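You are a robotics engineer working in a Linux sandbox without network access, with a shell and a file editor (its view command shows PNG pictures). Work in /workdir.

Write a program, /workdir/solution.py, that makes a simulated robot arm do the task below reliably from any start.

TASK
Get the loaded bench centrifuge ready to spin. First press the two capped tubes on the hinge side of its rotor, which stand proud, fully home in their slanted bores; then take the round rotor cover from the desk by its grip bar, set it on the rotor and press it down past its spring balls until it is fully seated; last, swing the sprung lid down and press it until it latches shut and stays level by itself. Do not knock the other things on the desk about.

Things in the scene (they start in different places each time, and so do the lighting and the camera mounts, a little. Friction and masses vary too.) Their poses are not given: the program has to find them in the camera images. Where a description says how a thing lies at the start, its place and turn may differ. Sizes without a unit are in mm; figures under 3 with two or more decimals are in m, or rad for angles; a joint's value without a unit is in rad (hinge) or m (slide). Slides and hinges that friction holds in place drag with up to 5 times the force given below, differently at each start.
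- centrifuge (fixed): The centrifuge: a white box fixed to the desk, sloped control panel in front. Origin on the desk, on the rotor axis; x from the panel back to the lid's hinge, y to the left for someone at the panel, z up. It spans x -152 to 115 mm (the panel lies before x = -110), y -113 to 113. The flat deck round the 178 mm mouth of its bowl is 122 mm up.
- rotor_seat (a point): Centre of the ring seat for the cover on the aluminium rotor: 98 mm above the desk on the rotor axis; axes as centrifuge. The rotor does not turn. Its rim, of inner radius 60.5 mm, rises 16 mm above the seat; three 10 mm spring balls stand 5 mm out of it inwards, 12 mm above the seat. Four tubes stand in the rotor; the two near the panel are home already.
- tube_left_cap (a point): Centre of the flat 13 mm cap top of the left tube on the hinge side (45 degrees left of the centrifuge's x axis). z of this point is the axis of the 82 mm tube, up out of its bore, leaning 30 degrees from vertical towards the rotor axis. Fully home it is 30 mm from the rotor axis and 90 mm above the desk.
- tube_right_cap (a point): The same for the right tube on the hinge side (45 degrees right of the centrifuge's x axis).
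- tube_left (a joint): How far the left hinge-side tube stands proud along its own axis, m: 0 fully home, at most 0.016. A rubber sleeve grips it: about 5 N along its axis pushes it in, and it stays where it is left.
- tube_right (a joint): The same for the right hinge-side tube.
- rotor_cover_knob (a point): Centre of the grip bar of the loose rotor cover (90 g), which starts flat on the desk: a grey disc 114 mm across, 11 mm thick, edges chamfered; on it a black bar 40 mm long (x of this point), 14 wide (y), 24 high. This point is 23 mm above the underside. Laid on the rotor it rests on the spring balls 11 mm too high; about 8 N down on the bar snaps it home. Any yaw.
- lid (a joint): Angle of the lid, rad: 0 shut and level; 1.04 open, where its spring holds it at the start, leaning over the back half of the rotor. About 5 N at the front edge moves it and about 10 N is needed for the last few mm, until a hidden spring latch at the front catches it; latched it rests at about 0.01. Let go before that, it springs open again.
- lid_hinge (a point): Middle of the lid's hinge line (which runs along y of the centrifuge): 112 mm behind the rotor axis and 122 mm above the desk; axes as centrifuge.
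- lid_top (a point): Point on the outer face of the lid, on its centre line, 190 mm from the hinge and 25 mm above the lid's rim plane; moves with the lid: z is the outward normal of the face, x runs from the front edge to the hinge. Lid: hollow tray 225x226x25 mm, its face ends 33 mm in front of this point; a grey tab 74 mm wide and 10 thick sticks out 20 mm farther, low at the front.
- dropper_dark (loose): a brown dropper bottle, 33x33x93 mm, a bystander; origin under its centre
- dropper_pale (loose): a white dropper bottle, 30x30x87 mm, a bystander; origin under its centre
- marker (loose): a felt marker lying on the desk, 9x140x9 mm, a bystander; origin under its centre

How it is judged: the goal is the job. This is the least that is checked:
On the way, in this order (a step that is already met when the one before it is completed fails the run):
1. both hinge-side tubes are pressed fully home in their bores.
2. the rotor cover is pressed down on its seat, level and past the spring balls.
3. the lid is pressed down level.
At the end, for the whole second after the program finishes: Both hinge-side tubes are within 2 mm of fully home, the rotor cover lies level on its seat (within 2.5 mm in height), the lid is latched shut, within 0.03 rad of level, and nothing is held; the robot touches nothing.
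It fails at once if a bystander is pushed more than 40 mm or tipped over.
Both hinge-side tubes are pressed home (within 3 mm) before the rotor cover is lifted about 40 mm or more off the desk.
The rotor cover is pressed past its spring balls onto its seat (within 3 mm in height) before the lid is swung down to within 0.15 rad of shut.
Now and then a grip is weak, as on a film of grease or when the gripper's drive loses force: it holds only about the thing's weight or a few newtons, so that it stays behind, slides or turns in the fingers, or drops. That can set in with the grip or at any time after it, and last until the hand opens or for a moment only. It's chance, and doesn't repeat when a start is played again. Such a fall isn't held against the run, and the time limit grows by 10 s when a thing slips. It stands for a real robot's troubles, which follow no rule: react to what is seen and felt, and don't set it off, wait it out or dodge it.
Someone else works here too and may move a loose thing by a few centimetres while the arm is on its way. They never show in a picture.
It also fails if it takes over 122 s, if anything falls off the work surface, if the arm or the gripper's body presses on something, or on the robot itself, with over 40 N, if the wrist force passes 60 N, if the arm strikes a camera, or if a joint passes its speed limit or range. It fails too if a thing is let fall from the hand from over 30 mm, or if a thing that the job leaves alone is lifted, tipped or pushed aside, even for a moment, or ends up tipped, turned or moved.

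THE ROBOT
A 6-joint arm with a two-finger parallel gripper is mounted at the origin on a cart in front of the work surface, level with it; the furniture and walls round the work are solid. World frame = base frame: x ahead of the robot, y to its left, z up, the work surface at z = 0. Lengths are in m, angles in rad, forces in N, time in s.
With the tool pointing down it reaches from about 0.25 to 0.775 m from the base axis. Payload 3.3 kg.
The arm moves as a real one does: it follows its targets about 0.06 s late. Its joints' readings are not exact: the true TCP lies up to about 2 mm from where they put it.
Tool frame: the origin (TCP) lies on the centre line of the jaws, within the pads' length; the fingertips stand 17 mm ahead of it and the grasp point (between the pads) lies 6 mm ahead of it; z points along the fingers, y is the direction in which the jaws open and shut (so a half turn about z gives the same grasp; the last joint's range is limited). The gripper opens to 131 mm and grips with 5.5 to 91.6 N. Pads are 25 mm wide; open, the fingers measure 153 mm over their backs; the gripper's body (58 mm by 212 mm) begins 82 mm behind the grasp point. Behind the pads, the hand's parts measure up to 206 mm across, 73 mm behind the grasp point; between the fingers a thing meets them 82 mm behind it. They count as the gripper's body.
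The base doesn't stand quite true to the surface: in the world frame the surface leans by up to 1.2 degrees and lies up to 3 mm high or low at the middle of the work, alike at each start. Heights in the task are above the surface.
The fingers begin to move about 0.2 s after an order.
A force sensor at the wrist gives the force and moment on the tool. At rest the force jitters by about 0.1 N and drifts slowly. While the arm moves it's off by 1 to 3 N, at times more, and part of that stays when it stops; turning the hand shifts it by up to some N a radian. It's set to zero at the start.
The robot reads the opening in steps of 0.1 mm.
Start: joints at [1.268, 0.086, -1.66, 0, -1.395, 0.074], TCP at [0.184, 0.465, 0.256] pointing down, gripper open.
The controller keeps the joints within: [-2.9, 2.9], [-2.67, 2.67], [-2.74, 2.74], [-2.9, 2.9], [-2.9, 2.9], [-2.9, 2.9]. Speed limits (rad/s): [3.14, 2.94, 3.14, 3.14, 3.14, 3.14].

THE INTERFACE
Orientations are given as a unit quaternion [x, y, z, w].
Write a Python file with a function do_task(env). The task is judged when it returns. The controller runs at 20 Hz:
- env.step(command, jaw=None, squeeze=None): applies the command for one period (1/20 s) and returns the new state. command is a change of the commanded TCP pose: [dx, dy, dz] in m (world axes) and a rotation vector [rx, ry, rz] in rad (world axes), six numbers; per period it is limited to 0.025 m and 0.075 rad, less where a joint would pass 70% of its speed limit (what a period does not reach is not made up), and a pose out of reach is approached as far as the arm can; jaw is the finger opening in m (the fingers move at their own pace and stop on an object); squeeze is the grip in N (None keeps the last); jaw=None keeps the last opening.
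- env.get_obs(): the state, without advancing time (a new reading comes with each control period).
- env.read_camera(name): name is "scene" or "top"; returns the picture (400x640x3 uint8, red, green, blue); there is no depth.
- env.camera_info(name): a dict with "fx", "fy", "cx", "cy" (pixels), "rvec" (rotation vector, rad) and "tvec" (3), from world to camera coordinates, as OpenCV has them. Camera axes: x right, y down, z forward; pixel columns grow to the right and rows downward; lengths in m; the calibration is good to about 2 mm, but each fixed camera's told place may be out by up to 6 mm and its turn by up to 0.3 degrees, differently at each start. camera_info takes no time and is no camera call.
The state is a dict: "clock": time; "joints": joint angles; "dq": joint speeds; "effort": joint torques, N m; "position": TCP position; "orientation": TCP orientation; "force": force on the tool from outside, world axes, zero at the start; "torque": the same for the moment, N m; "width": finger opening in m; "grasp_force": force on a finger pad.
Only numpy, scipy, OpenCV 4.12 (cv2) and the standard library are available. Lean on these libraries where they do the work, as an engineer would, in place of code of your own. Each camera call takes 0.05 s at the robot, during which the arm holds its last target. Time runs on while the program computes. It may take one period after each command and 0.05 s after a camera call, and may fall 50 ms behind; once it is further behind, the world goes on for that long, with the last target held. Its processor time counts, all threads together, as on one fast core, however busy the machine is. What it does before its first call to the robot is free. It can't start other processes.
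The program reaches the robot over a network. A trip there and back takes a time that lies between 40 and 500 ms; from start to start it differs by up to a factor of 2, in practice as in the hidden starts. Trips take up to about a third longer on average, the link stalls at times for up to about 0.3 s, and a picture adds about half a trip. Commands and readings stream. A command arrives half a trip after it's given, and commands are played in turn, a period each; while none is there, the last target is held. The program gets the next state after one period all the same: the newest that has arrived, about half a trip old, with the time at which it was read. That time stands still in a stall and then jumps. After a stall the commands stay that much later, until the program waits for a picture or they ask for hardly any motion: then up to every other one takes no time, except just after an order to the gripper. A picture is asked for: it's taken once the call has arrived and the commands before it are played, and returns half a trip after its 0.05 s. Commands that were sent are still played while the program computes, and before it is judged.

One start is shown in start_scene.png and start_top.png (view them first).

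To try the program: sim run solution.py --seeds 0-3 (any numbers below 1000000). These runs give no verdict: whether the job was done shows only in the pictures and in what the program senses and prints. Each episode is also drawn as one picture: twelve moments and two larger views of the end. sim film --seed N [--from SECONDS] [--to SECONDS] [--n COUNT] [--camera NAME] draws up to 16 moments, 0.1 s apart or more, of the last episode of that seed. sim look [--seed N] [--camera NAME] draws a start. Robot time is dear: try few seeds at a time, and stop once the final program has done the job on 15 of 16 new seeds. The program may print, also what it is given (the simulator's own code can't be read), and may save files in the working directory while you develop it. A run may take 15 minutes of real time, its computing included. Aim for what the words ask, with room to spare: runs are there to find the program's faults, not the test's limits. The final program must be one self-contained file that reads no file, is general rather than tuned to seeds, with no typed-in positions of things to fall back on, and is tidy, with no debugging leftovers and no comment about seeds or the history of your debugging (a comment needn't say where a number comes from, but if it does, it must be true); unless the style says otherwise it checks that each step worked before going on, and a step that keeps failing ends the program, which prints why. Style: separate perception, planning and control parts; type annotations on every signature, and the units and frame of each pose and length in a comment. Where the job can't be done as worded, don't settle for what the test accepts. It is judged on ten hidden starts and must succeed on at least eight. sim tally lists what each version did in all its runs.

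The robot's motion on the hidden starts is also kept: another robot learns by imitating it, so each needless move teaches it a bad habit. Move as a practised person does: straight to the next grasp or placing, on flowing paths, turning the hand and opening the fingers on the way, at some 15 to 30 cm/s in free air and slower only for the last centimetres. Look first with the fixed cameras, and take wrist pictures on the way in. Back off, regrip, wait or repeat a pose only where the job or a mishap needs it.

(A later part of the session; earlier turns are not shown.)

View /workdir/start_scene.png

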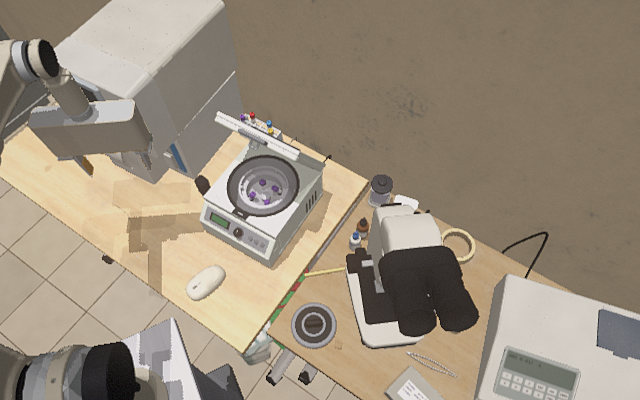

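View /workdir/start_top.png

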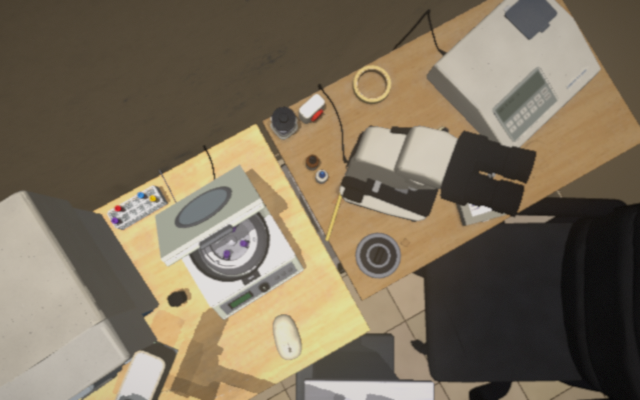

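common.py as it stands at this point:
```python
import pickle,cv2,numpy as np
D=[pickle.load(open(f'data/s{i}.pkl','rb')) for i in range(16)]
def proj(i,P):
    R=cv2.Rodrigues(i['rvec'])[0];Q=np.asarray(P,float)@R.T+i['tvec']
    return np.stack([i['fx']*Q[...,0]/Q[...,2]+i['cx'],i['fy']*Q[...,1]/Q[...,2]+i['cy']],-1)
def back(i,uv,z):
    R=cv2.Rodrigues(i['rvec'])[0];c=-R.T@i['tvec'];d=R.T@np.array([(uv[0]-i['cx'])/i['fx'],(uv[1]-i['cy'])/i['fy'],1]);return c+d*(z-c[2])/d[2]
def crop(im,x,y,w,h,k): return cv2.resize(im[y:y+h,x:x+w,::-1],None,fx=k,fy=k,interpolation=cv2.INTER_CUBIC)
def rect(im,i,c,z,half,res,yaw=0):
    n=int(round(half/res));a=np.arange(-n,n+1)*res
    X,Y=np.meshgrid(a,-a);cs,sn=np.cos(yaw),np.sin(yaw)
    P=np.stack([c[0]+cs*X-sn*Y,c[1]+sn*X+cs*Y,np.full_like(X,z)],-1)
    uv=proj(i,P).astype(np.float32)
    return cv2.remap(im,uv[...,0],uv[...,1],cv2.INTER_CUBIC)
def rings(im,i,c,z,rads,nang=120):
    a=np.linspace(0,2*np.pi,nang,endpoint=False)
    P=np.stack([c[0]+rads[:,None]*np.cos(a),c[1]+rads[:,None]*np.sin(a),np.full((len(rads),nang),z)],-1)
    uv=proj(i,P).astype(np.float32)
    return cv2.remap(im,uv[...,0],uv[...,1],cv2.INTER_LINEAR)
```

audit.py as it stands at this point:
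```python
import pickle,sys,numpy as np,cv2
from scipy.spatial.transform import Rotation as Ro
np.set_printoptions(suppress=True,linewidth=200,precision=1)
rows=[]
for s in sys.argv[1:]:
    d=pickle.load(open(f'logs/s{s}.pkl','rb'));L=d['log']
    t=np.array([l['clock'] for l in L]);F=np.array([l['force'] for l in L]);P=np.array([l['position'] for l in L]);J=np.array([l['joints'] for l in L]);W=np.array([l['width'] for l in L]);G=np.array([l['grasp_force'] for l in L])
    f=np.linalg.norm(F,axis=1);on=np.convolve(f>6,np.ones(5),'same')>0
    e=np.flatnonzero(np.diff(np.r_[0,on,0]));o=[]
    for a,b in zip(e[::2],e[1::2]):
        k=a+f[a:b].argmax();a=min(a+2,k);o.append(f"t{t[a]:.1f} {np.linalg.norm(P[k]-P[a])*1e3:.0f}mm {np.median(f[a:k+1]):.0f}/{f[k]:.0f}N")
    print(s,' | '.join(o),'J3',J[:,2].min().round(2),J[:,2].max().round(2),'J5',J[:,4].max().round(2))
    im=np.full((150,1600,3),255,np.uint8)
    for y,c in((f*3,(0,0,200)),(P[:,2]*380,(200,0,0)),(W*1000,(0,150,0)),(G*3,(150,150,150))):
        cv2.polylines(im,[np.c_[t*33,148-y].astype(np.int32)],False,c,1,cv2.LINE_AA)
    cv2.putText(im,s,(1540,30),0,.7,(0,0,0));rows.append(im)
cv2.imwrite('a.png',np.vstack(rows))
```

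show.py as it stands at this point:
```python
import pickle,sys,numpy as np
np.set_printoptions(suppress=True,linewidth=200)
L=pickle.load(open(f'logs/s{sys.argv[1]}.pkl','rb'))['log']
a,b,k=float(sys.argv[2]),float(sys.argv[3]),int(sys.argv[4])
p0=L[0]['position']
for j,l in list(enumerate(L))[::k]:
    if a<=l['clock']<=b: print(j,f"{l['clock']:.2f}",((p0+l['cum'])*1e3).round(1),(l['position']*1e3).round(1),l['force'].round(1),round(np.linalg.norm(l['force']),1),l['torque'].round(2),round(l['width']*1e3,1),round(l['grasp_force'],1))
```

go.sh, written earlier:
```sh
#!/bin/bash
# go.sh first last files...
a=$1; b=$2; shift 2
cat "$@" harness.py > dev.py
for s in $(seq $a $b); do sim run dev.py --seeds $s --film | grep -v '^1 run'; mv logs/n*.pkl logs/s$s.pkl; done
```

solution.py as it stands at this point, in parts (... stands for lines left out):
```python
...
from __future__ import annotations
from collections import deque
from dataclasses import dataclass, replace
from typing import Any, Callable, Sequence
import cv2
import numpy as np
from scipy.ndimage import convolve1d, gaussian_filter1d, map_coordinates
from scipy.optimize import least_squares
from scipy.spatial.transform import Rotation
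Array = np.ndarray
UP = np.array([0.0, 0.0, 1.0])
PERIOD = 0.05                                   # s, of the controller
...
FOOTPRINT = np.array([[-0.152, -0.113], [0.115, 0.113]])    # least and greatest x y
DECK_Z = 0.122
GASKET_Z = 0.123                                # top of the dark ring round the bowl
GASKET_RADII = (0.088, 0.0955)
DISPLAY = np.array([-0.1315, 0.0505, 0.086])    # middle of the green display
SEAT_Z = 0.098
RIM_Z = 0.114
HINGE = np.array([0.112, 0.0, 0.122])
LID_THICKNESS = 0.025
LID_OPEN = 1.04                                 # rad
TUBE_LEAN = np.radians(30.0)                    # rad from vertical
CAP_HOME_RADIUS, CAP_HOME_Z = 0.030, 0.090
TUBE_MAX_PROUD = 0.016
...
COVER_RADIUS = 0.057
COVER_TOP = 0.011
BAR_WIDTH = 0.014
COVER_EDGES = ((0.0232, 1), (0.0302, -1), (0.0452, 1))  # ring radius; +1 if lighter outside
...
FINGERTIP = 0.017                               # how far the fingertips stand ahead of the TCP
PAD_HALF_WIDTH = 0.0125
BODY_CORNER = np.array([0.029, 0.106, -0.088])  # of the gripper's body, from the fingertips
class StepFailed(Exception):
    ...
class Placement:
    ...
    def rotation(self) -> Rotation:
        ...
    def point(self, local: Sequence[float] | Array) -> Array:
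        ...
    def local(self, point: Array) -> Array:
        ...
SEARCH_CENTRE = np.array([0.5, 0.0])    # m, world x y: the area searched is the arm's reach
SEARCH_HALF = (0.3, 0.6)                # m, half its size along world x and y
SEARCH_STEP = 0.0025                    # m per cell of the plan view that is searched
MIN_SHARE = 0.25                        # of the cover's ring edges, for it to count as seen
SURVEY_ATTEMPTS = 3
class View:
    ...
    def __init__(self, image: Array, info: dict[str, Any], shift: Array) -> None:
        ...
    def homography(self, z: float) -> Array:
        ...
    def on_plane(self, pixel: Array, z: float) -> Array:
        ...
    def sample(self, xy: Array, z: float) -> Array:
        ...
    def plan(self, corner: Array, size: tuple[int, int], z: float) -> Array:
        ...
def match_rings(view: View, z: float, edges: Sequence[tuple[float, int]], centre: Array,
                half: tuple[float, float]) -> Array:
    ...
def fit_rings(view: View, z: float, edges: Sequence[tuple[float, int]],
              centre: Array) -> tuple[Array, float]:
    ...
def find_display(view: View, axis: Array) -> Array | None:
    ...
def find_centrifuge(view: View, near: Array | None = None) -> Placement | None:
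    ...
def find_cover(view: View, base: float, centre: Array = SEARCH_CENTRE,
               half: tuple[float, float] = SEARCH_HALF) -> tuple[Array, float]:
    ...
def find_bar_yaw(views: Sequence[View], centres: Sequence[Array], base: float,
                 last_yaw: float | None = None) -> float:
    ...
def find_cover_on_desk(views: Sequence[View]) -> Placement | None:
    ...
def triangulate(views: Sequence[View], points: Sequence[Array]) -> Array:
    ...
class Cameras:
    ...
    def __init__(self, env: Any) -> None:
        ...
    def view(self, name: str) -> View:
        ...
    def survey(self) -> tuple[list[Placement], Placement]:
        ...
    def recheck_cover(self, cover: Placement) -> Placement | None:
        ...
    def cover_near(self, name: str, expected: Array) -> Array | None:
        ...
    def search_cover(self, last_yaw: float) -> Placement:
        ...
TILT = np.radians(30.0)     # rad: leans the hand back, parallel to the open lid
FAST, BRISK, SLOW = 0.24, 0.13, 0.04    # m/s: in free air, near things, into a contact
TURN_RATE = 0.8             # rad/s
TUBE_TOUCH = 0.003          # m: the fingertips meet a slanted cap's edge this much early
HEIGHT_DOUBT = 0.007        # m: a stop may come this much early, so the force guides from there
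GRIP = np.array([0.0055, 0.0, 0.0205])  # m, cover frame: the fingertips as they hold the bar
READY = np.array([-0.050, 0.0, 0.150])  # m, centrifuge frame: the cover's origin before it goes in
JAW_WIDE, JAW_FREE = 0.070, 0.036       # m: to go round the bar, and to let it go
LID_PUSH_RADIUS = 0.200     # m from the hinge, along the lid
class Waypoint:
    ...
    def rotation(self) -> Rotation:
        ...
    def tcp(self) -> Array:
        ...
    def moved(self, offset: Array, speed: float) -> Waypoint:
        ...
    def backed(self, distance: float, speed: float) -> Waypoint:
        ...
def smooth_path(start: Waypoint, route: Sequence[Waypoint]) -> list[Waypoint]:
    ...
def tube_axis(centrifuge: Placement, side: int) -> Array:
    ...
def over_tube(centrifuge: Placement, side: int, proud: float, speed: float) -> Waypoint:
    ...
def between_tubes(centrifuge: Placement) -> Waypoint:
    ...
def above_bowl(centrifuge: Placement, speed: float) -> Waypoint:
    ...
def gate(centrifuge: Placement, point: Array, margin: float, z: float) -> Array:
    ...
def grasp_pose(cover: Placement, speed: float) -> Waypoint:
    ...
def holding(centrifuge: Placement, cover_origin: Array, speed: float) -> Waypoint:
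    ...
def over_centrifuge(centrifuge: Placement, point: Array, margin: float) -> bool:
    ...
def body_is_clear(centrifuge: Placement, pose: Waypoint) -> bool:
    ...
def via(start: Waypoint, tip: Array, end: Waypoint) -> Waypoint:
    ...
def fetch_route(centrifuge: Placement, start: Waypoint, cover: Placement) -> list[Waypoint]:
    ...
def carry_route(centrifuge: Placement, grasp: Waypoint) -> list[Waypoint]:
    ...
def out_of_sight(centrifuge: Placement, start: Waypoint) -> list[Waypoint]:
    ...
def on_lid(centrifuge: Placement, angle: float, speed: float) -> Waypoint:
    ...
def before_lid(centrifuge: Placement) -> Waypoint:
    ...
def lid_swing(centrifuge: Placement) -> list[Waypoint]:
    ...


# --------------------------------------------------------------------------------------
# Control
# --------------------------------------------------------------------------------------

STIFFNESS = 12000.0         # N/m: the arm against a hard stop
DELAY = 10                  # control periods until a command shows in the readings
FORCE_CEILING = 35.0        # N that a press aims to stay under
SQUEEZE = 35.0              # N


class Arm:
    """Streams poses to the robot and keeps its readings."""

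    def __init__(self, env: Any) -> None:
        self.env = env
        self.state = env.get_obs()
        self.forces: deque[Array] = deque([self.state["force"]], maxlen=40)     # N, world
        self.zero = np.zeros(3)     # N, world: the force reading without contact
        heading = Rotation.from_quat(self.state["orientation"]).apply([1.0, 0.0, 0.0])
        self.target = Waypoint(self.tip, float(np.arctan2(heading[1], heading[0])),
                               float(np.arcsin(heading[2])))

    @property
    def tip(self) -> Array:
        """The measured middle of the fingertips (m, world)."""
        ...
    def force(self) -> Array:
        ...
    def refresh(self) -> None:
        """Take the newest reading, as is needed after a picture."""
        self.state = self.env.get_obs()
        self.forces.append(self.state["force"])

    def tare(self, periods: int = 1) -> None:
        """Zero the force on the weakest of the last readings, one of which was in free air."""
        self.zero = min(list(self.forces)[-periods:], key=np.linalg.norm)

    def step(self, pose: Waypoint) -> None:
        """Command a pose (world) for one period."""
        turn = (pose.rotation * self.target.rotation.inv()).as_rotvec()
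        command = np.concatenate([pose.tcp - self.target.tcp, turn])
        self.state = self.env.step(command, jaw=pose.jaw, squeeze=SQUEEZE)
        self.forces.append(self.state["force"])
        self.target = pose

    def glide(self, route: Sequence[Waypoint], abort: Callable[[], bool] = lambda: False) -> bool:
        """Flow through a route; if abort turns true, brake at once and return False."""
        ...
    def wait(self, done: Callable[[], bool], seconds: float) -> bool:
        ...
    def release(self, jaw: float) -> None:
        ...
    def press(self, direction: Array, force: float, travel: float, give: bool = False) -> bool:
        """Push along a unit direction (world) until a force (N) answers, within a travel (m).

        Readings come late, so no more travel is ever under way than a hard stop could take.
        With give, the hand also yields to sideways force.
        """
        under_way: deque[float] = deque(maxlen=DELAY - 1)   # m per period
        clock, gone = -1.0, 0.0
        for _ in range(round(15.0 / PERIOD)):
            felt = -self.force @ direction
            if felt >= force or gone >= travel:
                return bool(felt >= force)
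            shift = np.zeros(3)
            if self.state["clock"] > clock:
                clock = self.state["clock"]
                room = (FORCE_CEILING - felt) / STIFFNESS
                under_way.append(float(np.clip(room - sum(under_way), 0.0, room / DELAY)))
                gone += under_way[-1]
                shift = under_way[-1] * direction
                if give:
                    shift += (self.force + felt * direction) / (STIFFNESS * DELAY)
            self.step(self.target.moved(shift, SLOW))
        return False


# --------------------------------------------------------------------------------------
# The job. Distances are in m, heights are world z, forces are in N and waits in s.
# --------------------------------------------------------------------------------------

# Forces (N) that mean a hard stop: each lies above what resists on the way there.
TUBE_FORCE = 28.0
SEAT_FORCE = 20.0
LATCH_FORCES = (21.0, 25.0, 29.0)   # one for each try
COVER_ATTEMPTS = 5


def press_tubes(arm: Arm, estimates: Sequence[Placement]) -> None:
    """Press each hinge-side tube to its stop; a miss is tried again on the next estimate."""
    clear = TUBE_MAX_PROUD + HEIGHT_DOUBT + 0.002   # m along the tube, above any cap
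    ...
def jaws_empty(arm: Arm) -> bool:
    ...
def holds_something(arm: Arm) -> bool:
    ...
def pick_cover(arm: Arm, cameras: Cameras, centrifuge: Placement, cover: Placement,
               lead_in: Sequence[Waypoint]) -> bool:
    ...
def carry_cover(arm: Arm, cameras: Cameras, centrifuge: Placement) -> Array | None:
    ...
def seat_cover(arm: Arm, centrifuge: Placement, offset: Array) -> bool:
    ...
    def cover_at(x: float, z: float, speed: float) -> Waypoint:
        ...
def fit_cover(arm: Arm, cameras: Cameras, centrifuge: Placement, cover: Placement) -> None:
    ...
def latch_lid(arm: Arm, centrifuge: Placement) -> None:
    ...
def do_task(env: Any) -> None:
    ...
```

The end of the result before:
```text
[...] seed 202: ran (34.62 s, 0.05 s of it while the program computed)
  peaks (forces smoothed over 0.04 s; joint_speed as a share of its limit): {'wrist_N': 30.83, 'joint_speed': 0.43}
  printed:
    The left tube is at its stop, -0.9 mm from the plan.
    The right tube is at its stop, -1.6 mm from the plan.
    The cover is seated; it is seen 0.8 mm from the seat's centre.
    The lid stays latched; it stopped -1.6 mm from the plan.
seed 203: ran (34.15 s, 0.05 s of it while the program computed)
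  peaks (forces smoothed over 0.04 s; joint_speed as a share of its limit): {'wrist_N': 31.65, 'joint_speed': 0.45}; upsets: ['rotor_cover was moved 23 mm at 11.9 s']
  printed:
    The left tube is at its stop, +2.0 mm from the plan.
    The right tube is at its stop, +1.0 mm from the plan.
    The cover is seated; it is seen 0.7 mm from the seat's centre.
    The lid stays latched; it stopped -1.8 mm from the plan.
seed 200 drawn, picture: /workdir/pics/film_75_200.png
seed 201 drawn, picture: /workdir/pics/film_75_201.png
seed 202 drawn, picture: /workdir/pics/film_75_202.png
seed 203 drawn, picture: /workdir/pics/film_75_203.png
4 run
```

```bash
cd /workdir; sim run solution.py --seeds 204-209 --film | grep -v '  printed'
cat > t5.py <<'E'
from common import *
from solution import *
for n in ('5','14','d0.0'):
    P=pickle.load(open(f'logs/s{n}.pkl','rb'))['pics'];S=[p for p in P if p[0]=='scene'][:2]
    c=find_centrifuge(View(*S[0][1:3],np.zeros(3)));o=[]
    for p in S:
        im=p[1].astype('f4');w=np.clip(np.minimum(im[...,0],im[...,2])-im[...,1]-6,0,None);Y,X=np.mgrid[:400,:640]
        def cen(sx,sy,pr):
            h=c.point([sx*.0212,sy*.0212,.09]);ax=c.rotation.apply([-sx*.3536,-sy*.3536,.866]);u=proj(p[2],h+(pr-.005)*ax)
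            m=(w>0)*1.0*(np.hypot(X-u[0],Y-u[1])<7);return np.array([(m*X).sum(),(m*Y).sum()])/m.sum()-proj(p[2],h-.005*ax),proj(p[2],h+.001*ax)-proj(p[2],h)
        ref=(cen(-1,1,0)[0]+cen(-1,-1,0)[0])/2;e,g=cen(1,-1,.005);o.append(round(float((e-ref)@g/(g@g)),1))
    print(n,'right tube proud by picture, before/after (mm):',o)
E
python3 t5.py
```

View /workdir/pics/film_75_201.png

```text
seed 204: ran (34.26 s, 0.05 s of it while the program computed)
  peaks (forces smoothed over 0.04 s; joint_speed as a share of its limit): {'wrist_N': 31.51, 'joint_speed': 0.45}
    The left tube is at its stop, +1.4 mm from the plan.
    The right tube is at its stop, +0.9 mm from the plan.
    The cover is seated; it is seen 0.6 mm from the seat's centre.
    The lid stays latched; it stopped -1.1 mm from the plan.
seed 205: ran (42.34 s, 0.12 s of it while the program computed)
  peaks (forces smoothed over 0.04 s; joint_speed as a share of its limit): {'wrist_N': 39.82, 'joint_speed': 0.46}; upsets: ['rotor_cover was moved 21 mm at 12.5 s']
    The left tube is at its stop, -0.1 mm from the plan.
    The right tube is at its stop, -1.1 mm from the plan.
    The cover is not on its seat; looking for it.
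    The cover is seated; it is seen 1.0 mm from the seat's centre.
    The lid stays latched; it stopped -1.6 mm from the plan.
seed 206: ran (43.59 s, 0.13 s of it while the program computed)
  peaks (forces smoothed over 0.04 s; joint_speed as a share of its limit): {'wrist_N': 40.75, 'joint_speed': 0.49}; upsets: ['rotor_cover was moved 22 mm at 13.9 s']
    The left tube is at its stop, -1.1 mm from the plan.
    The right tube is at its stop, -1.8 mm from the plan.
    The cover is not on its seat; looking for it.
    The cover is seated; it is seen 0.6 mm from the seat's centre.
    The lid stays latched; it stopped -1.8 mm from the plan.
seed 207: ran (35.32 s)
  peaks (forces smoothed over 0.04 s; joint_speed as a share of its limit): {'wrist_N': 32.05, 'joint_speed': 0.43}; upsets: ['rotor_cover was moved 16 mm at 12.5 s']
    The left tube is at its stop, -1.1 mm from the plan.
    The right tube is at its stop, -2.0 mm from the plan.
    The cover is seated; it is seen 0.6 mm from the seat's centre.
    The lid stays latched; it stopped -1.6 mm from the plan.
seed 208: ran (36.03 s, 0.05 s of it while the program computed)
  peaks (forces smoothed over 0.04 s; joint_speed as a share of its limit): {'wrist_N': 40.02, 'joint_speed': 0.45}
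    The left tube is at its stop, +1.3 mm from the plan.
    The right tube is at its stop, +0.4 mm from the plan.
    The cover is seated; it is seen 1.0 mm from the seat's centre.
    The lid stays latched; it stopped -2.0 mm from the plan.
seed 209: ran (38.18 s, 0.06 s of it while the program computed)
  peaks (forces smoothed over 0.04 s; joint_speed as a share of its limit): {'wrist_N': 42.13, 'joint_speed': 0.45}
    The left tube is at its stop, -0.9 mm from the plan.
    The right tube is at its stop, -2.1 mm from the plan.
    The cover is seated; it is seen 0.7 mm from the seat's centre.
    The lid stays latched; it stopped -1.3 mm from the plan.
seed 204 drawn, picture: /workdir/pics/film_81_204.png
seed 205 drawn, picture: /workdir/pics/film_81_205.png
seed 206 drawn, picture: /workdir/pics/film_81_206.png
seed 207 drawn, picture: /workdir/pics/film_81_207.png
seed 208 drawn, picture: /workdir/pics/film_81_208.png
seed 209 drawn, picture: /workdir/pics/film_81_209.png
6 run
5 right tube proud by picture, before/after (mm): [8.2, -2.1]
14 right tube proud by picture, before/after (mm): [8.3, -2.7]
d0.0 right tube proud by picture, before/after (mm): [10.0, -3.8]
```

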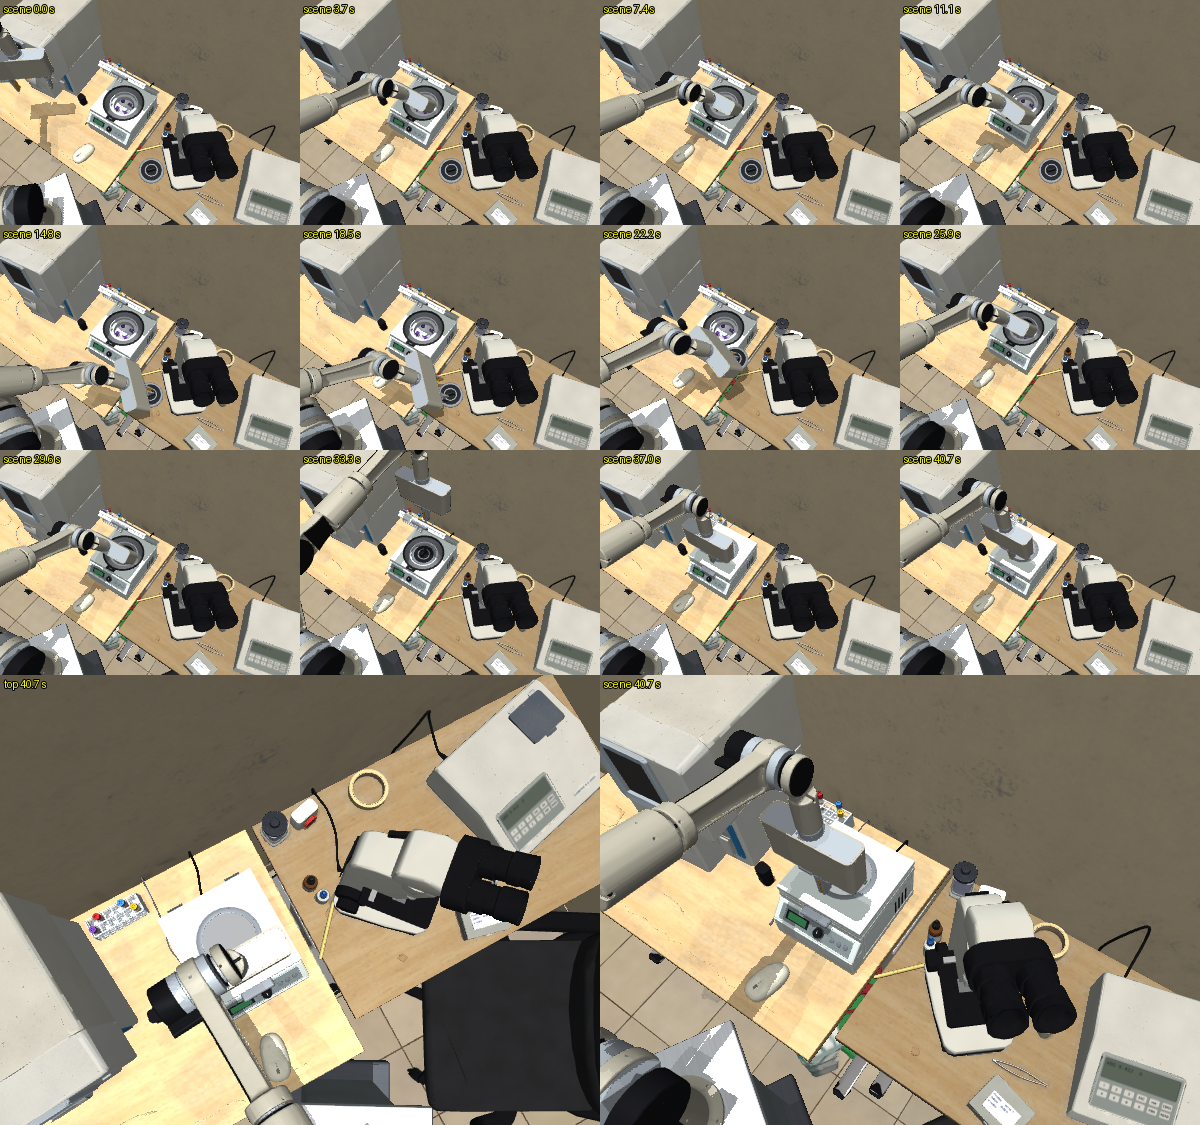

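```bash
cd /workdir; ./go.sh 209 209 solution.py | head -2; ./go.sh 206 206 solution.py | head -7;  python3 audit.py 209 206; sim film --seed 205 --from 12 --to 19.5 --n 16 --camera top
```

View /workdir/a.png

```text
seed 209: ran (37.58 s, 0.05 s of it while the program computed)
  peaks (forces smoothed over 0.04 s; joint_speed as a share of its limit): {'wrist_N': 39.59, 'joint_speed': 0.45}
seed 206: ran (36.92 s, 0.05 s of it while the program computed)
  peaks (forces smoothed over 0.04 s; joint_speed as a share of its limit): {'wrist_N': 40.75, 'joint_speed': 0.49}; upsets: ['rotor_cover was moved 22 mm at 13.9 s']
  printed:
    The left tube is at its stop, -1.1 mm from the plan.
    The right tube is at its stop, -1.8 mm from the plan.
    The cover is seated; it is seen 0.7 mm from the seat's centre.
    The lid stays latched; it stopped -1.8 mm from the plan.
209 t4.3 10mm 13/40N | t9.2 12mm 13/39N | t23.3 2mm 8/9N | t24.6 2mm 6/7N | t25.5 2mm 22/37N | t31.2 0mm 6/6N | t31.8 11mm 10/17N | t34.1 2mm 21/28N J3 -2.36 -0.97 J5 -0.43
206 t4.1 12mm 12/38N | t8.9 10mm 13/40N | t22.4 2mm 8/10N | t23.3 6mm 7/8N | t24.6 2mm 22/33N | t31.2 8mm 8/15N | t33.4 2mm 21/28N J3 -2.44 -1.11 J5 -0.2
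picture: /workdir/pics/part_1_205.png
```

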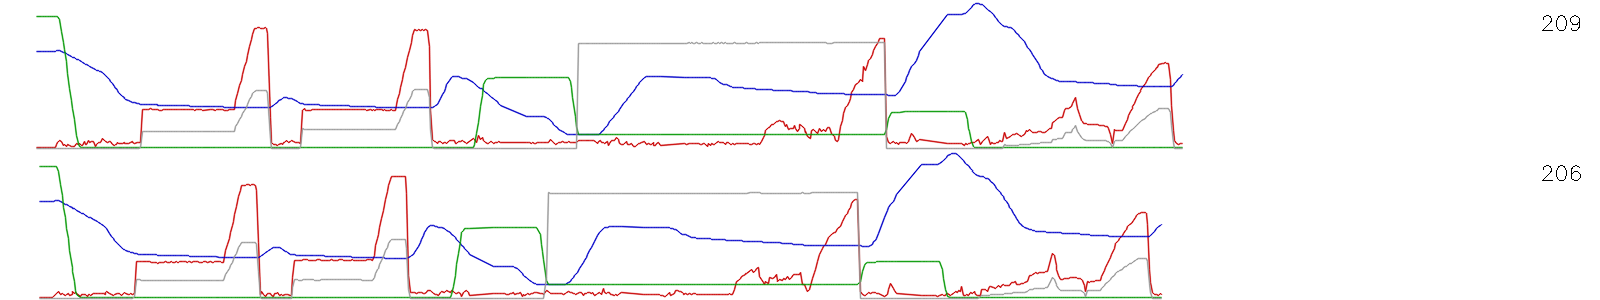

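View /workdir/pics/part_1_205.png

```bash
cd /workdir; python3 show.py 209 26.7 28.6 1 | cut -c1-140; python3 - <<'E'
import pickle,numpy as np
for s in (2,3,4,5,6,8,14,15,206,209):
    L=pickle.load(open(f'logs/s{s}.pkl','rb'))['log'];C=np.array([l['cum'] for l in L])+L[0]['position'];o=[]
    for j in range(1,len(L)):
        if np.linalg.norm(C[j]-C[j-1])>.005 and j>12:
            h=C[max(0,j-24):j+1][::-1];o.append(np.linalg.norm(h-L[j]['position'],axis=1).argmin())
    print(s,np.percentile(o,[5,25,50,75,95]),[int(np.median(o[k:k+20])) for k in range(0,len(o),20)])
E
```

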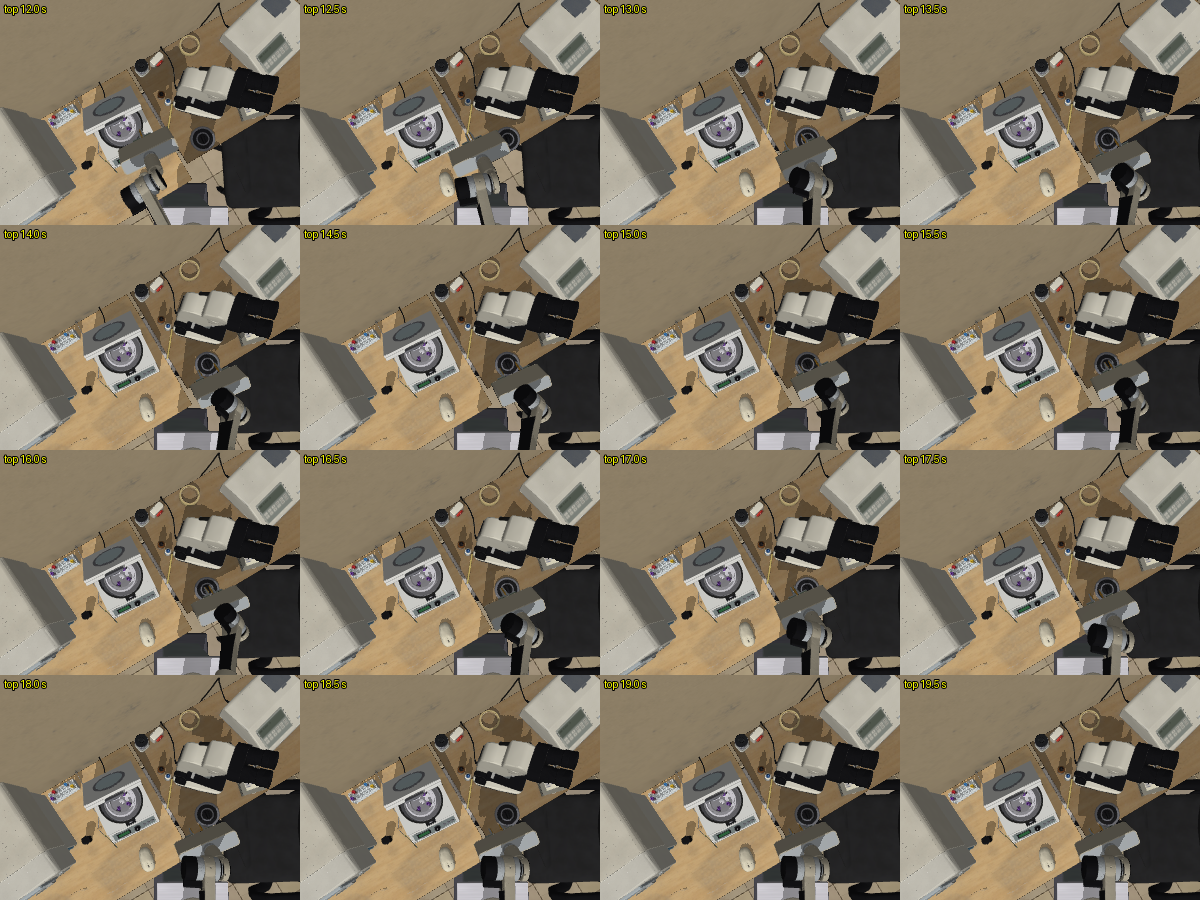

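```text
482 26.72 [482.2 322.2 148.8] [491.3 327.2 141.6] [-13.7 -10.9  32.1] 36.6 [-0.53  0.39 -0.52] 13.7 35.3
483 26.76 [479.5 321.1 154.8] [491.3 327.2 141.6] [-13.7 -10.9  32.1] 36.6 [-0.54  0.41 -0.53] 13.7 35.3
484 26.81 [476.6 319.9 162. ] [491.3 327.2 141.6] [-13.7 -10.8  32.1] 36.6 [-0.54  0.41 -0.51] 13.7 35.3
485 26.88 [473.7 318.8 170.5] [490.8 326.9 140.7] [2.  1.1 3. ] 3.8 [-0.06  0.49  0.01] 18.7 0.0
486 26.93 [470.8 317.6 180.2] [489.9 326.1 139.1] [ 1.3 -1.1  0.3] 1.7 [-0.28  0.68 -0.06] 29.3 0.0
487 26.98 [467.9 316.5 190.9] [489.5 325.7 138.4] [ 1.3 -0.4  1. ] 1.7 [-0.23  0.63 -0.04] 33.7 0.0
488 27.02 [465.1 315.4 202.2] [489.3 325.5 138.1] [ 1.3 -0.5  1. ] 1.7 [-0.22  0.62 -0.04] 35.0 0.0
489 27.07 [462.2 314.4 213.8] [489.  325.4 138. ] [1.9 0.2 0.8] 2.1 [-0.16  0.6  -0.02] 35.6 0.0
490 27.12 [459.4 313.3 225.4] [487.8 324.2 138.7] [1.6 0.  0.5] 1.7 [-0.2   0.63 -0.02] 35.8 0.0
491 27.18 [456.6 312.2 237.1] [486.  322.1 141. ] [ 1.5 -0.7 -0.5] 1.8 [-0.25  0.64 -0.05] 35.9 0.0
492 27.23 [453.7 311.2 248.7] [483.1 320.1 146.3] [ 1.1 -0.5 -0.3] 1.2 [-0.25  0.64 -0.05] 35.9 0.0
493 27.25 [450.9 310.1 260.4] [482.2 319.6 148.3] [1.3 0.1 1.1] 1.7 [-0.18  0.58 -0.03] 35.9 0.0
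494 27.25 [448.1 309.  272. ] [482.2 319.6 148.3] [1.3 0.1 1.1] 1.7 [-0.18  0.58 -0.03] 35.9 0.0
495 27.25 [445.3 308.  283.7] [482.2 319.6 148.3] [1.3 0.1 1.1] 1.7 [-0.18  0.58 -0.03] 35.9 0.0
496 27.43 [442.4 306.9 295.3] [469.3 313.2 174.2] [ 1.2 -1.2 -0.1] 1.7 [-0.25  0.65 -0.05] 36.0 0.0
497 27.48 [439.6 305.9 306.9] [466.6 312.3 185.2] [ 1.1 -0.9  0.5] 1.5 [-0.22  0.61 -0.04] 36.0 0.0
498 27.52 [436.9 304.8 318.2] [464.5 311.8 195.1] [ 2.  -0.7  0.8] 2.3 [-0.21  0.57 -0.05] 36.0 0.0
499 27.56 [434.4 303.9 328.5] [462.6 311.7 205.2] [-0.2 -1.4  2.7] 3.0 [-0.24  0.58 -0.06] 36.0 0.0
500 27.61 [432.3 303.1 337.2] [463.2 313.6 214.5] [1.1 0.4 4.8] 4.9 [-0.09  0.41 -0.02] 36.0 0.0
501 27.66 [430.7 302.5 343.8] [463.9 314.1 217.6] [4.  1.7 0.5] 4.4 [-0.02  0.34 -0.  ] 36.0 0.0
502 27.73 [429.6 302.1 348.1] [457.7 309.7 221.1] [ 1.3 -1.3 -3.1] 3.6 [-0.33  0.69 -0.08] 36.0 0.0
503 27.77 [429.1 301.9 350.4] [453.3 308.4 230.2] [ 1.  -1.  -1.8] 2.3 [-0.26  0.64 -0.06] 36.0 0.0
504 27.82 [428.9 301.8 351.2] [451.  308.7 243.3] [ 2.3 -0.5 -0.1] 2.4 [-0.15  0.5  -0.05] 36.0 0.0
505 27.87 [428.8 301.8 351.4] [449.3 309.  254.7] [ 2.4 -0.2  1.6] 2.9 [-0.13  0.44 -0.05] 36.0 0.0
2 [ 6.    7.    8.    8.   12.75] [7, 9, 9, 8, 8, 8, 8, 7, 8]
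3 [6.  7.  7.  7.  9.9] [7, 7, 7, 7, 7, 7, 7, 7, 24]
4 [ 7.  9.  9. 10. 24.] [9, 10, 9, 9, 9, 10, 8, 9]
5 [ 6.  6.  7.  7. 18.] [6, 7, 7, 7, 6, 7, 6, 7, 7, 10, 6, 6, 7]
6 [ 6.   6.   7.  10.  21.8] [10, 7, 7, 7, 10, 7, 6, 6, 7]
8 [ 6.    6.    7.    9.   21.55] [7, 7, 7, 8, 7, 7, 6, 6, 9]
14 [ 7.   7.   7.   8.  22.3] [7, 8, 7, 8, 7, 7, 7, 8, 7, 7, 7]
15 [ 7.  7.  8.  9. 24.] [7, 8, 9, 9, 7, 7, 7, 8, 8]
206 [ 7.    9.   10.   10.   23.45] [9, 10, 10, 9, 9, 10, 10, 9, 10]
209 [ 7.2 10.  10.  11.  24. ] [10, 10, 10, 11, 10, 10, 11, 9, 10, 10]
```

```bash
cd /workdir; python3 show.py 206 26.3 27.3 1 | cut -c1-110; python3 - <<'E'
s=open('solution.py').read()
def rep(a,b):
    global s
    assert s.count(a)==1,a
    s=s.replace(a,b)
rep('''DELAY = 10                  # control periods until a command shows in the readings
FORCE_CEILING = 35.0 ''','''DELAY_MARGIN = 3            # control periods added to the measured delay of the readings
FORCE_CEILING = 34.0 ''')
rep('TUBE_FORCE = 28.0','TUBE_FORCE = 27.0')
rep('(21.0, 25.0, 29.0)','(21.0, 24.0, 27.0)')
rep('''                               float(np.arcsin(heading[2])))

''','''                               float(np.arcsin(heading[2])))
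        self.trail: deque[Array] = deque([self.target.tip], maxlen=24)  # m, world; newest first
        self.lags: deque[int] = deque([12], maxlen=60)  # periods by which readings trailed

''')
rep('''        self.forces.append(self.state["force"])
        self.target = pose
''','''        self.forces.append(self.state["force"])
        self.target = pose
        self.trail.appendleft(pose.tip)
        if np.linalg.norm(command[:3]) > BRISK * PERIOD:
            self.lags.append(int(np.linalg.norm(np.array(self.trail) - self.tip, axis=1).argmin()))
''')
rep('''        """Command a pose (world) for one period."""''','''        """Command a pose (world) for one period; fast moves show how late the readings are."""''')
rep('''        under_way: deque[float] = deque(maxlen=DELAY - 1)''','''        delay = int(np.median(self.lags)) + DELAY_MARGIN    # periods
        under_way: deque[float] = deque(maxlen=delay - 1)''')
rep('room / DELAY','room / delay');rep('STIFFNESS * DELAY','STIFFNESS * delay')
open('solution.py','w').write(s)
E
./go.sh 209 209 solution.py; python3 audit.py 209
```

```text
476 26.32 [436.4 291.5 211.7] [460.1 305.6 135.8] [ 0.9  1.4 -0.8] 1.8 [-0.31  0.53  0.03] 35.8 0.0
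477 26.38 [433.7 289.9 223.3] [458.5 303.9 137.8] [ 1.1  0.7 -0.8] 1.6 [-0.35  0.56  0.01] 35.9 0.0
478 26.43 [431.1 288.3 235. ] [456.4 302.  141.7] [ 1.2  0.9 -1.3] 2.0 [-0.35  0.57  0.01] 35.9 0.0
479 26.48 [428.5 286.8 246.6] [453.6 299.5 148.4] [ 1.4  1.3 -0.3] 1.9 [-0.29  0.5   0.01] 35.9 0.0
480 26.52 [425.8 285.2 258.3] [451.4 297.6 152.3] [ 1.8  0.8 -0.1] 1.9 [-0.34  0.52 -0.01] 35.9 0.0
481 26.56 [423.2 283.6 269.9] [448.2 295.1 157.6] [ 0.8  0.2 -1.1] 1.3 [-0.36  0.58  0.01] 36.0 0.0
482 26.62 [420.6 282.  281.5] [443.7 292.  168.6] [ 0.7  0.3 -1.3] 1.5 [-0.36  0.59 -0.  ] 36.0 0.0
483 26.63 [418.  280.5 293.2] [443.3 291.7 170.3] [ 0.6  0.1 -1.2] 1.4 [-0.37  0.6   0.01] 36.0 0.0
484 26.63 [415.3 278.9 304.8] [443.3 291.7 170.3] [ 0.6  0.1 -1.2] 1.4 [-0.37  0.6   0.01] 36.0 0.0
485 26.63 [412.8 277.4 316.2] [443.3 291.7 170.3] [ 0.6  0.1 -1.2] 1.4 [-0.37  0.6   0.01] 36.0 0.0
486 26.81 [410.4 275.9 326.8] [435.  287.7 211.1] [0.5 0.  0.1] 0.5 [-0.29  0.46  0.01] 36.0 0.0
487 26.88 [408.3 274.7 335.9] [431.2 286.  229.1] [0.4 0.4 1.1] 1.2 [-0.26  0.44  0.  ] 36.0 0.0
488 26.93 [406.7 273.7 342.9] [429.3 285.2 238.7] [-1.1 -1.3  2.3] 2.8 [-0.31  0.48 -0.  ] 36.0 0.0
489 26.93 [405.7 273.1 347.6] [429.3 285.2 238.7] [-1.1 -1.3  2.3] 2.8 [-0.31  0.48 -0.  ] 36.0 0.0
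490 26.98 [405.1 272.8 350.1] [429.8 286.1 247.2] [ 0.9 -0.   4.8] 4.9 [-0.17  0.32  0.01] 36.0 0.0
491 27.08 [404.8 272.6 351.2] [424.  282.2 253.9] [-0.1  0.  -3.3] 3.3 [-0.37  0.58  0.  ] 36.0 0.0
492 27.12 [404.8 272.6 351.4] [421.1 280.6 259.7] [ 0.5  0.3 -2.4] 2.5 [-0.35  0.55 -0.01] 36.0 0.0
493 27.17 [404.8 272.6 351.4] [418.7 279.8 271.9] [ 0.2  1.1 -0.8] 1.3 [-0.23  0.41  0.02] 36.0 0.0
seed 209: ran (42.34 s, 0.05 s of it while the program computed)
  peaks (forces smoothed over 0.04 s; joint_speed as a share of its limit): {'wrist_N': 32.62, 'joint_speed': 0.45}
  printed:
    The left tube is at its stop, -0.9 mm from the plan.
    The right tube is at its stop, -2.1 mm from the plan.
    The cover is seated; it is seen 0.8 mm from the seat's centre.
    The lid stays latched; it stopped -1.3 mm from the plan.
seed 209 drawn, picture: /workdir/pics/film_84_209.png
209 t4.3 9mm 13/33N | t10.1 12mm 13/32N | t26.2 2mm 9/11N | t28.2 2mm 7/9N | t29.3 2mm 23/33N | t35.3 38mm 9/16N | t38.3 2mm 19/27N J3 -2.36 -0.97 J5 -0.43
```

```bash
cd /workdir; sed -i 's/^DELAY_MARGIN = 3/DELAY_MARGIN = 2/; s/^FORCE_CEILING = 34.0/FORCE_CEILING = 35.0/' solution.py; sim run solution.py --seeds 300-303 --film | grep -v '  printed'; sim run solution.py --seeds 304-307 --film | grep -v '  printed'
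```

```text
seed 300: ran (38.29 s, 0.05 s of it while the program computed)
  peaks (forces smoothed over 0.04 s; joint_speed as a share of its limit): {'wrist_N': 32.67, 'joint_speed': 0.46}; upsets: ['rotor_cover was moved 15 mm at 13.6 s']
    The left tube is at its stop, -1.4 mm from the plan.
    The right tube is at its stop, -0.0 mm from the plan.
    The cover is seated; it is seen 0.4 mm from the seat's centre.
    The lid stays latched; it stopped -1.0 mm from the plan.
seed 301: ran (72.08 s, 0.37 s of it while the program computed)
  peaks (forces smoothed over 0.04 s; joint_speed as a share of its limit): {'wrist_N': 33.54, 'joint_speed': 0.48}; upsets: ['rotor_cover was moved 23 mm at 12.1 s']
    The left tube is at its stop, -1.3 mm from the plan.
    The right tube is at its stop, -2.4 mm from the plan.
    The cover is not on its seat; looking for it.
    The cover is not on its seat; looking for it.
    The cover is not on its seat; looking for it.
    The cover is not on its seat; looking for it.
    Stopped: the rotor cover could not be seated.
seed 302: ran (37.16 s, 0.05 s of it while the program computed)
  peaks (forces smoothed over 0.04 s; joint_speed as a share of its limit): {'wrist_N': 34.66, 'joint_speed': 0.43}; upsets: ['rotor_cover was moved 35 mm at 12.7 s']
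    The left tube is at its stop, -0.1 mm from the plan.
    The right tube is at its stop, -0.7 mm from the plan.
    The cover is seated; it is seen 0.5 mm from the seat's centre.
    The lid stays latched; it stopped -1.8 mm from the plan.
seed 303: ran (34.67 s, 0.05 s of it while the program computed)
  peaks (forces smoothed over 0.04 s; joint_speed as a share of its limit): {'wrist_N': 32.67, 'joint_speed': 0.45}
    The left tube is at its stop, +0.0 mm from the plan.
    The right tube is at its stop, -0.5 mm from the plan.
    The cover is seated; it is seen 0.9 mm from the seat's centre.
    The lid stays latched; it stopped -1.6 mm from the plan.
seed 300 drawn, picture: /workdir/pics/film_88_300.png
seed 301 drawn, picture: /workdir/pics/film_88_301.png
seed 302 drawn, picture: /workdir/pics/film_88_302.png
seed 303 drawn, picture: /workdir/pics/film_88_303.png
4 run
seed 304: ran (37.46 s, 0.05 s of it while the program computed)
  peaks (forces smoothed over 0.04 s; joint_speed as a share of its limit): {'wrist_N': 33.79, 'joint_speed': 0.46}
    The left tube is at its stop, +0.1 mm from the plan.
    The right tube is at its stop, -0.6 mm from the plan.
    The cover is seated; it is seen 0.9 mm from the seat's centre.
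    The lid stays latched; it stopped -0.9 mm from the plan.
seed 305: ran (34.13 s, 0.05 s of it while the program computed)
  peaks (forces smoothed over 0.04 s; joint_speed as a share of its limit): {'wrist_N': 35.2, 'joint_speed': 0.47}; upsets: ['rotor_cover was moved 32 mm at 10.8 s']
    The left tube is at its stop, +2.4 mm from the plan.
    The right tube is at its stop, -0.5 mm from the plan.
    The cover is seated; it is seen 0.3 mm from the seat's centre.
    The lid stays latched; it stopped -1.0 mm from the plan.
seed 306: ran (39.93 s, 0.06 s of it while the program computed)
  peaks (forces smoothed over 0.04 s; joint_speed as a share of its limit): {'wrist_N': 32.37, 'joint_speed': 0.44}; upsets: ['rotor_cover was moved 31 mm at 14.8 s']
    The left tube is at its stop, +0.5 mm from the plan.
    The right tube is at its stop, -0.2 mm from the plan.
    The cover is seated; it is seen 0.8 mm from the seat's centre.
    The lid stays latched; it stopped -1.1 mm from the plan.
seed 307: ran (37.13 s, 0.14 s of it while the program computed)
  peaks (forces smoothed over 0.04 s; joint_speed as a share of its limit): {'wrist_N': 33.51, 'joint_speed': 0.45}
    The left tube is at its stop, +0.6 mm from the plan.
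    The right tube is at its stop, -1.1 mm from the plan.
    The cover is not on its seat; looking for it.
    The cover is seated; it is seen 0.8 mm from the seat's centre.
    The lid stays latched; it stopped -1.3 mm from the plan.
seed 304 drawn, picture: /workdir/pics/film_92_304.png
seed 305 drawn, picture: /workdir/pics/film_92_305.png
seed 306 drawn, picture: /workdir/pics/film_92_306.png
seed 307 drawn, picture: /workdir/pics/film_92_307.png
4 run
```

View /workdir/pics/film_88_301.png

```bash
cd /workdir; sim film --seed 301 --from 11.5 --to 24 --n 16 --camera top
```

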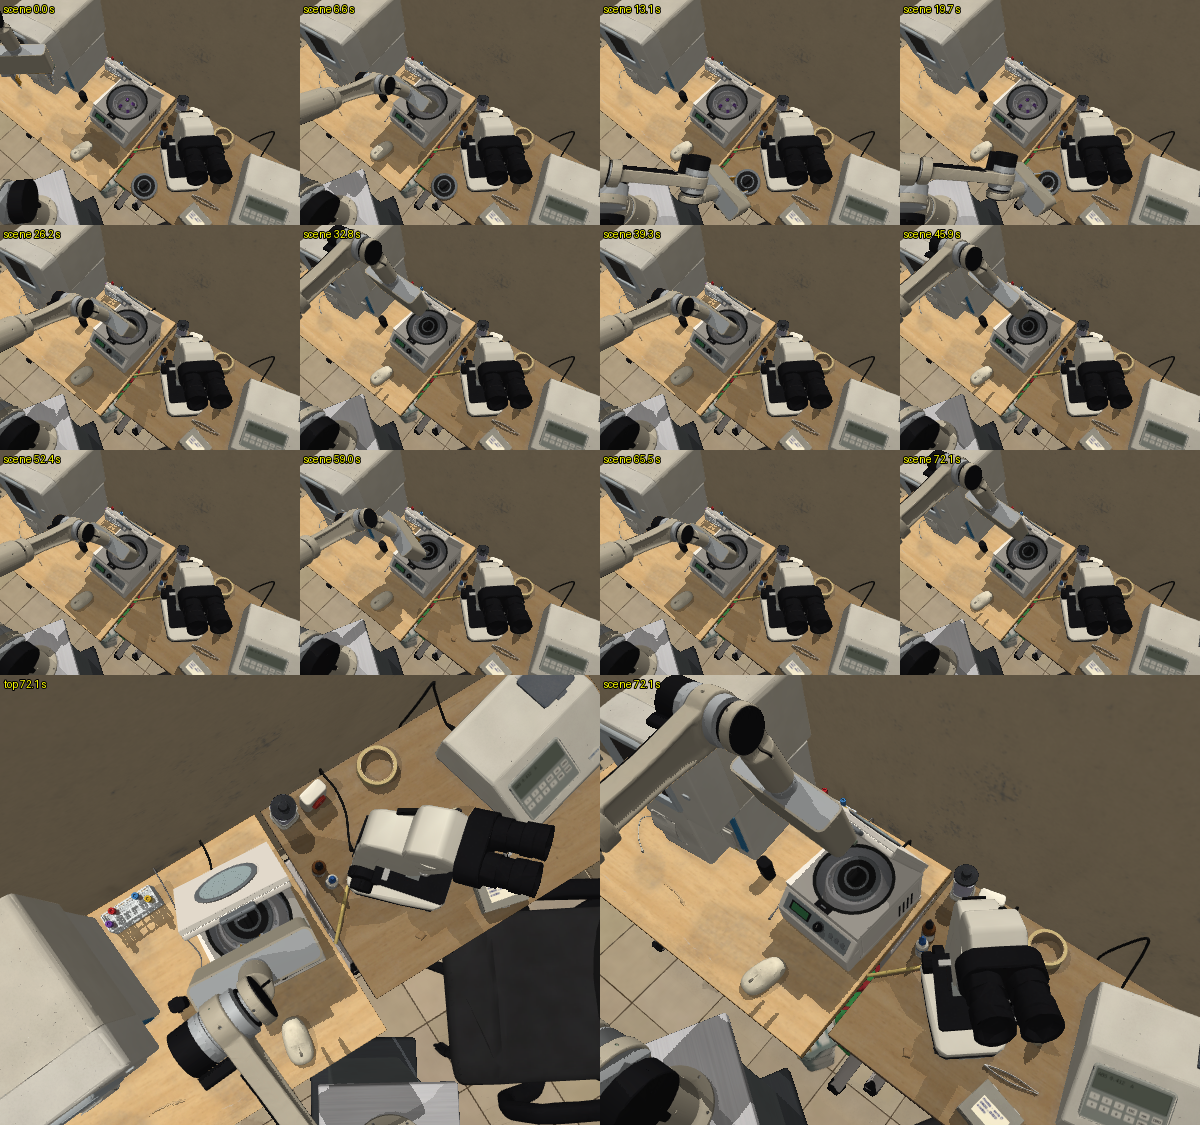

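```text
picture: /workdir/pics/part_2_301.png
```

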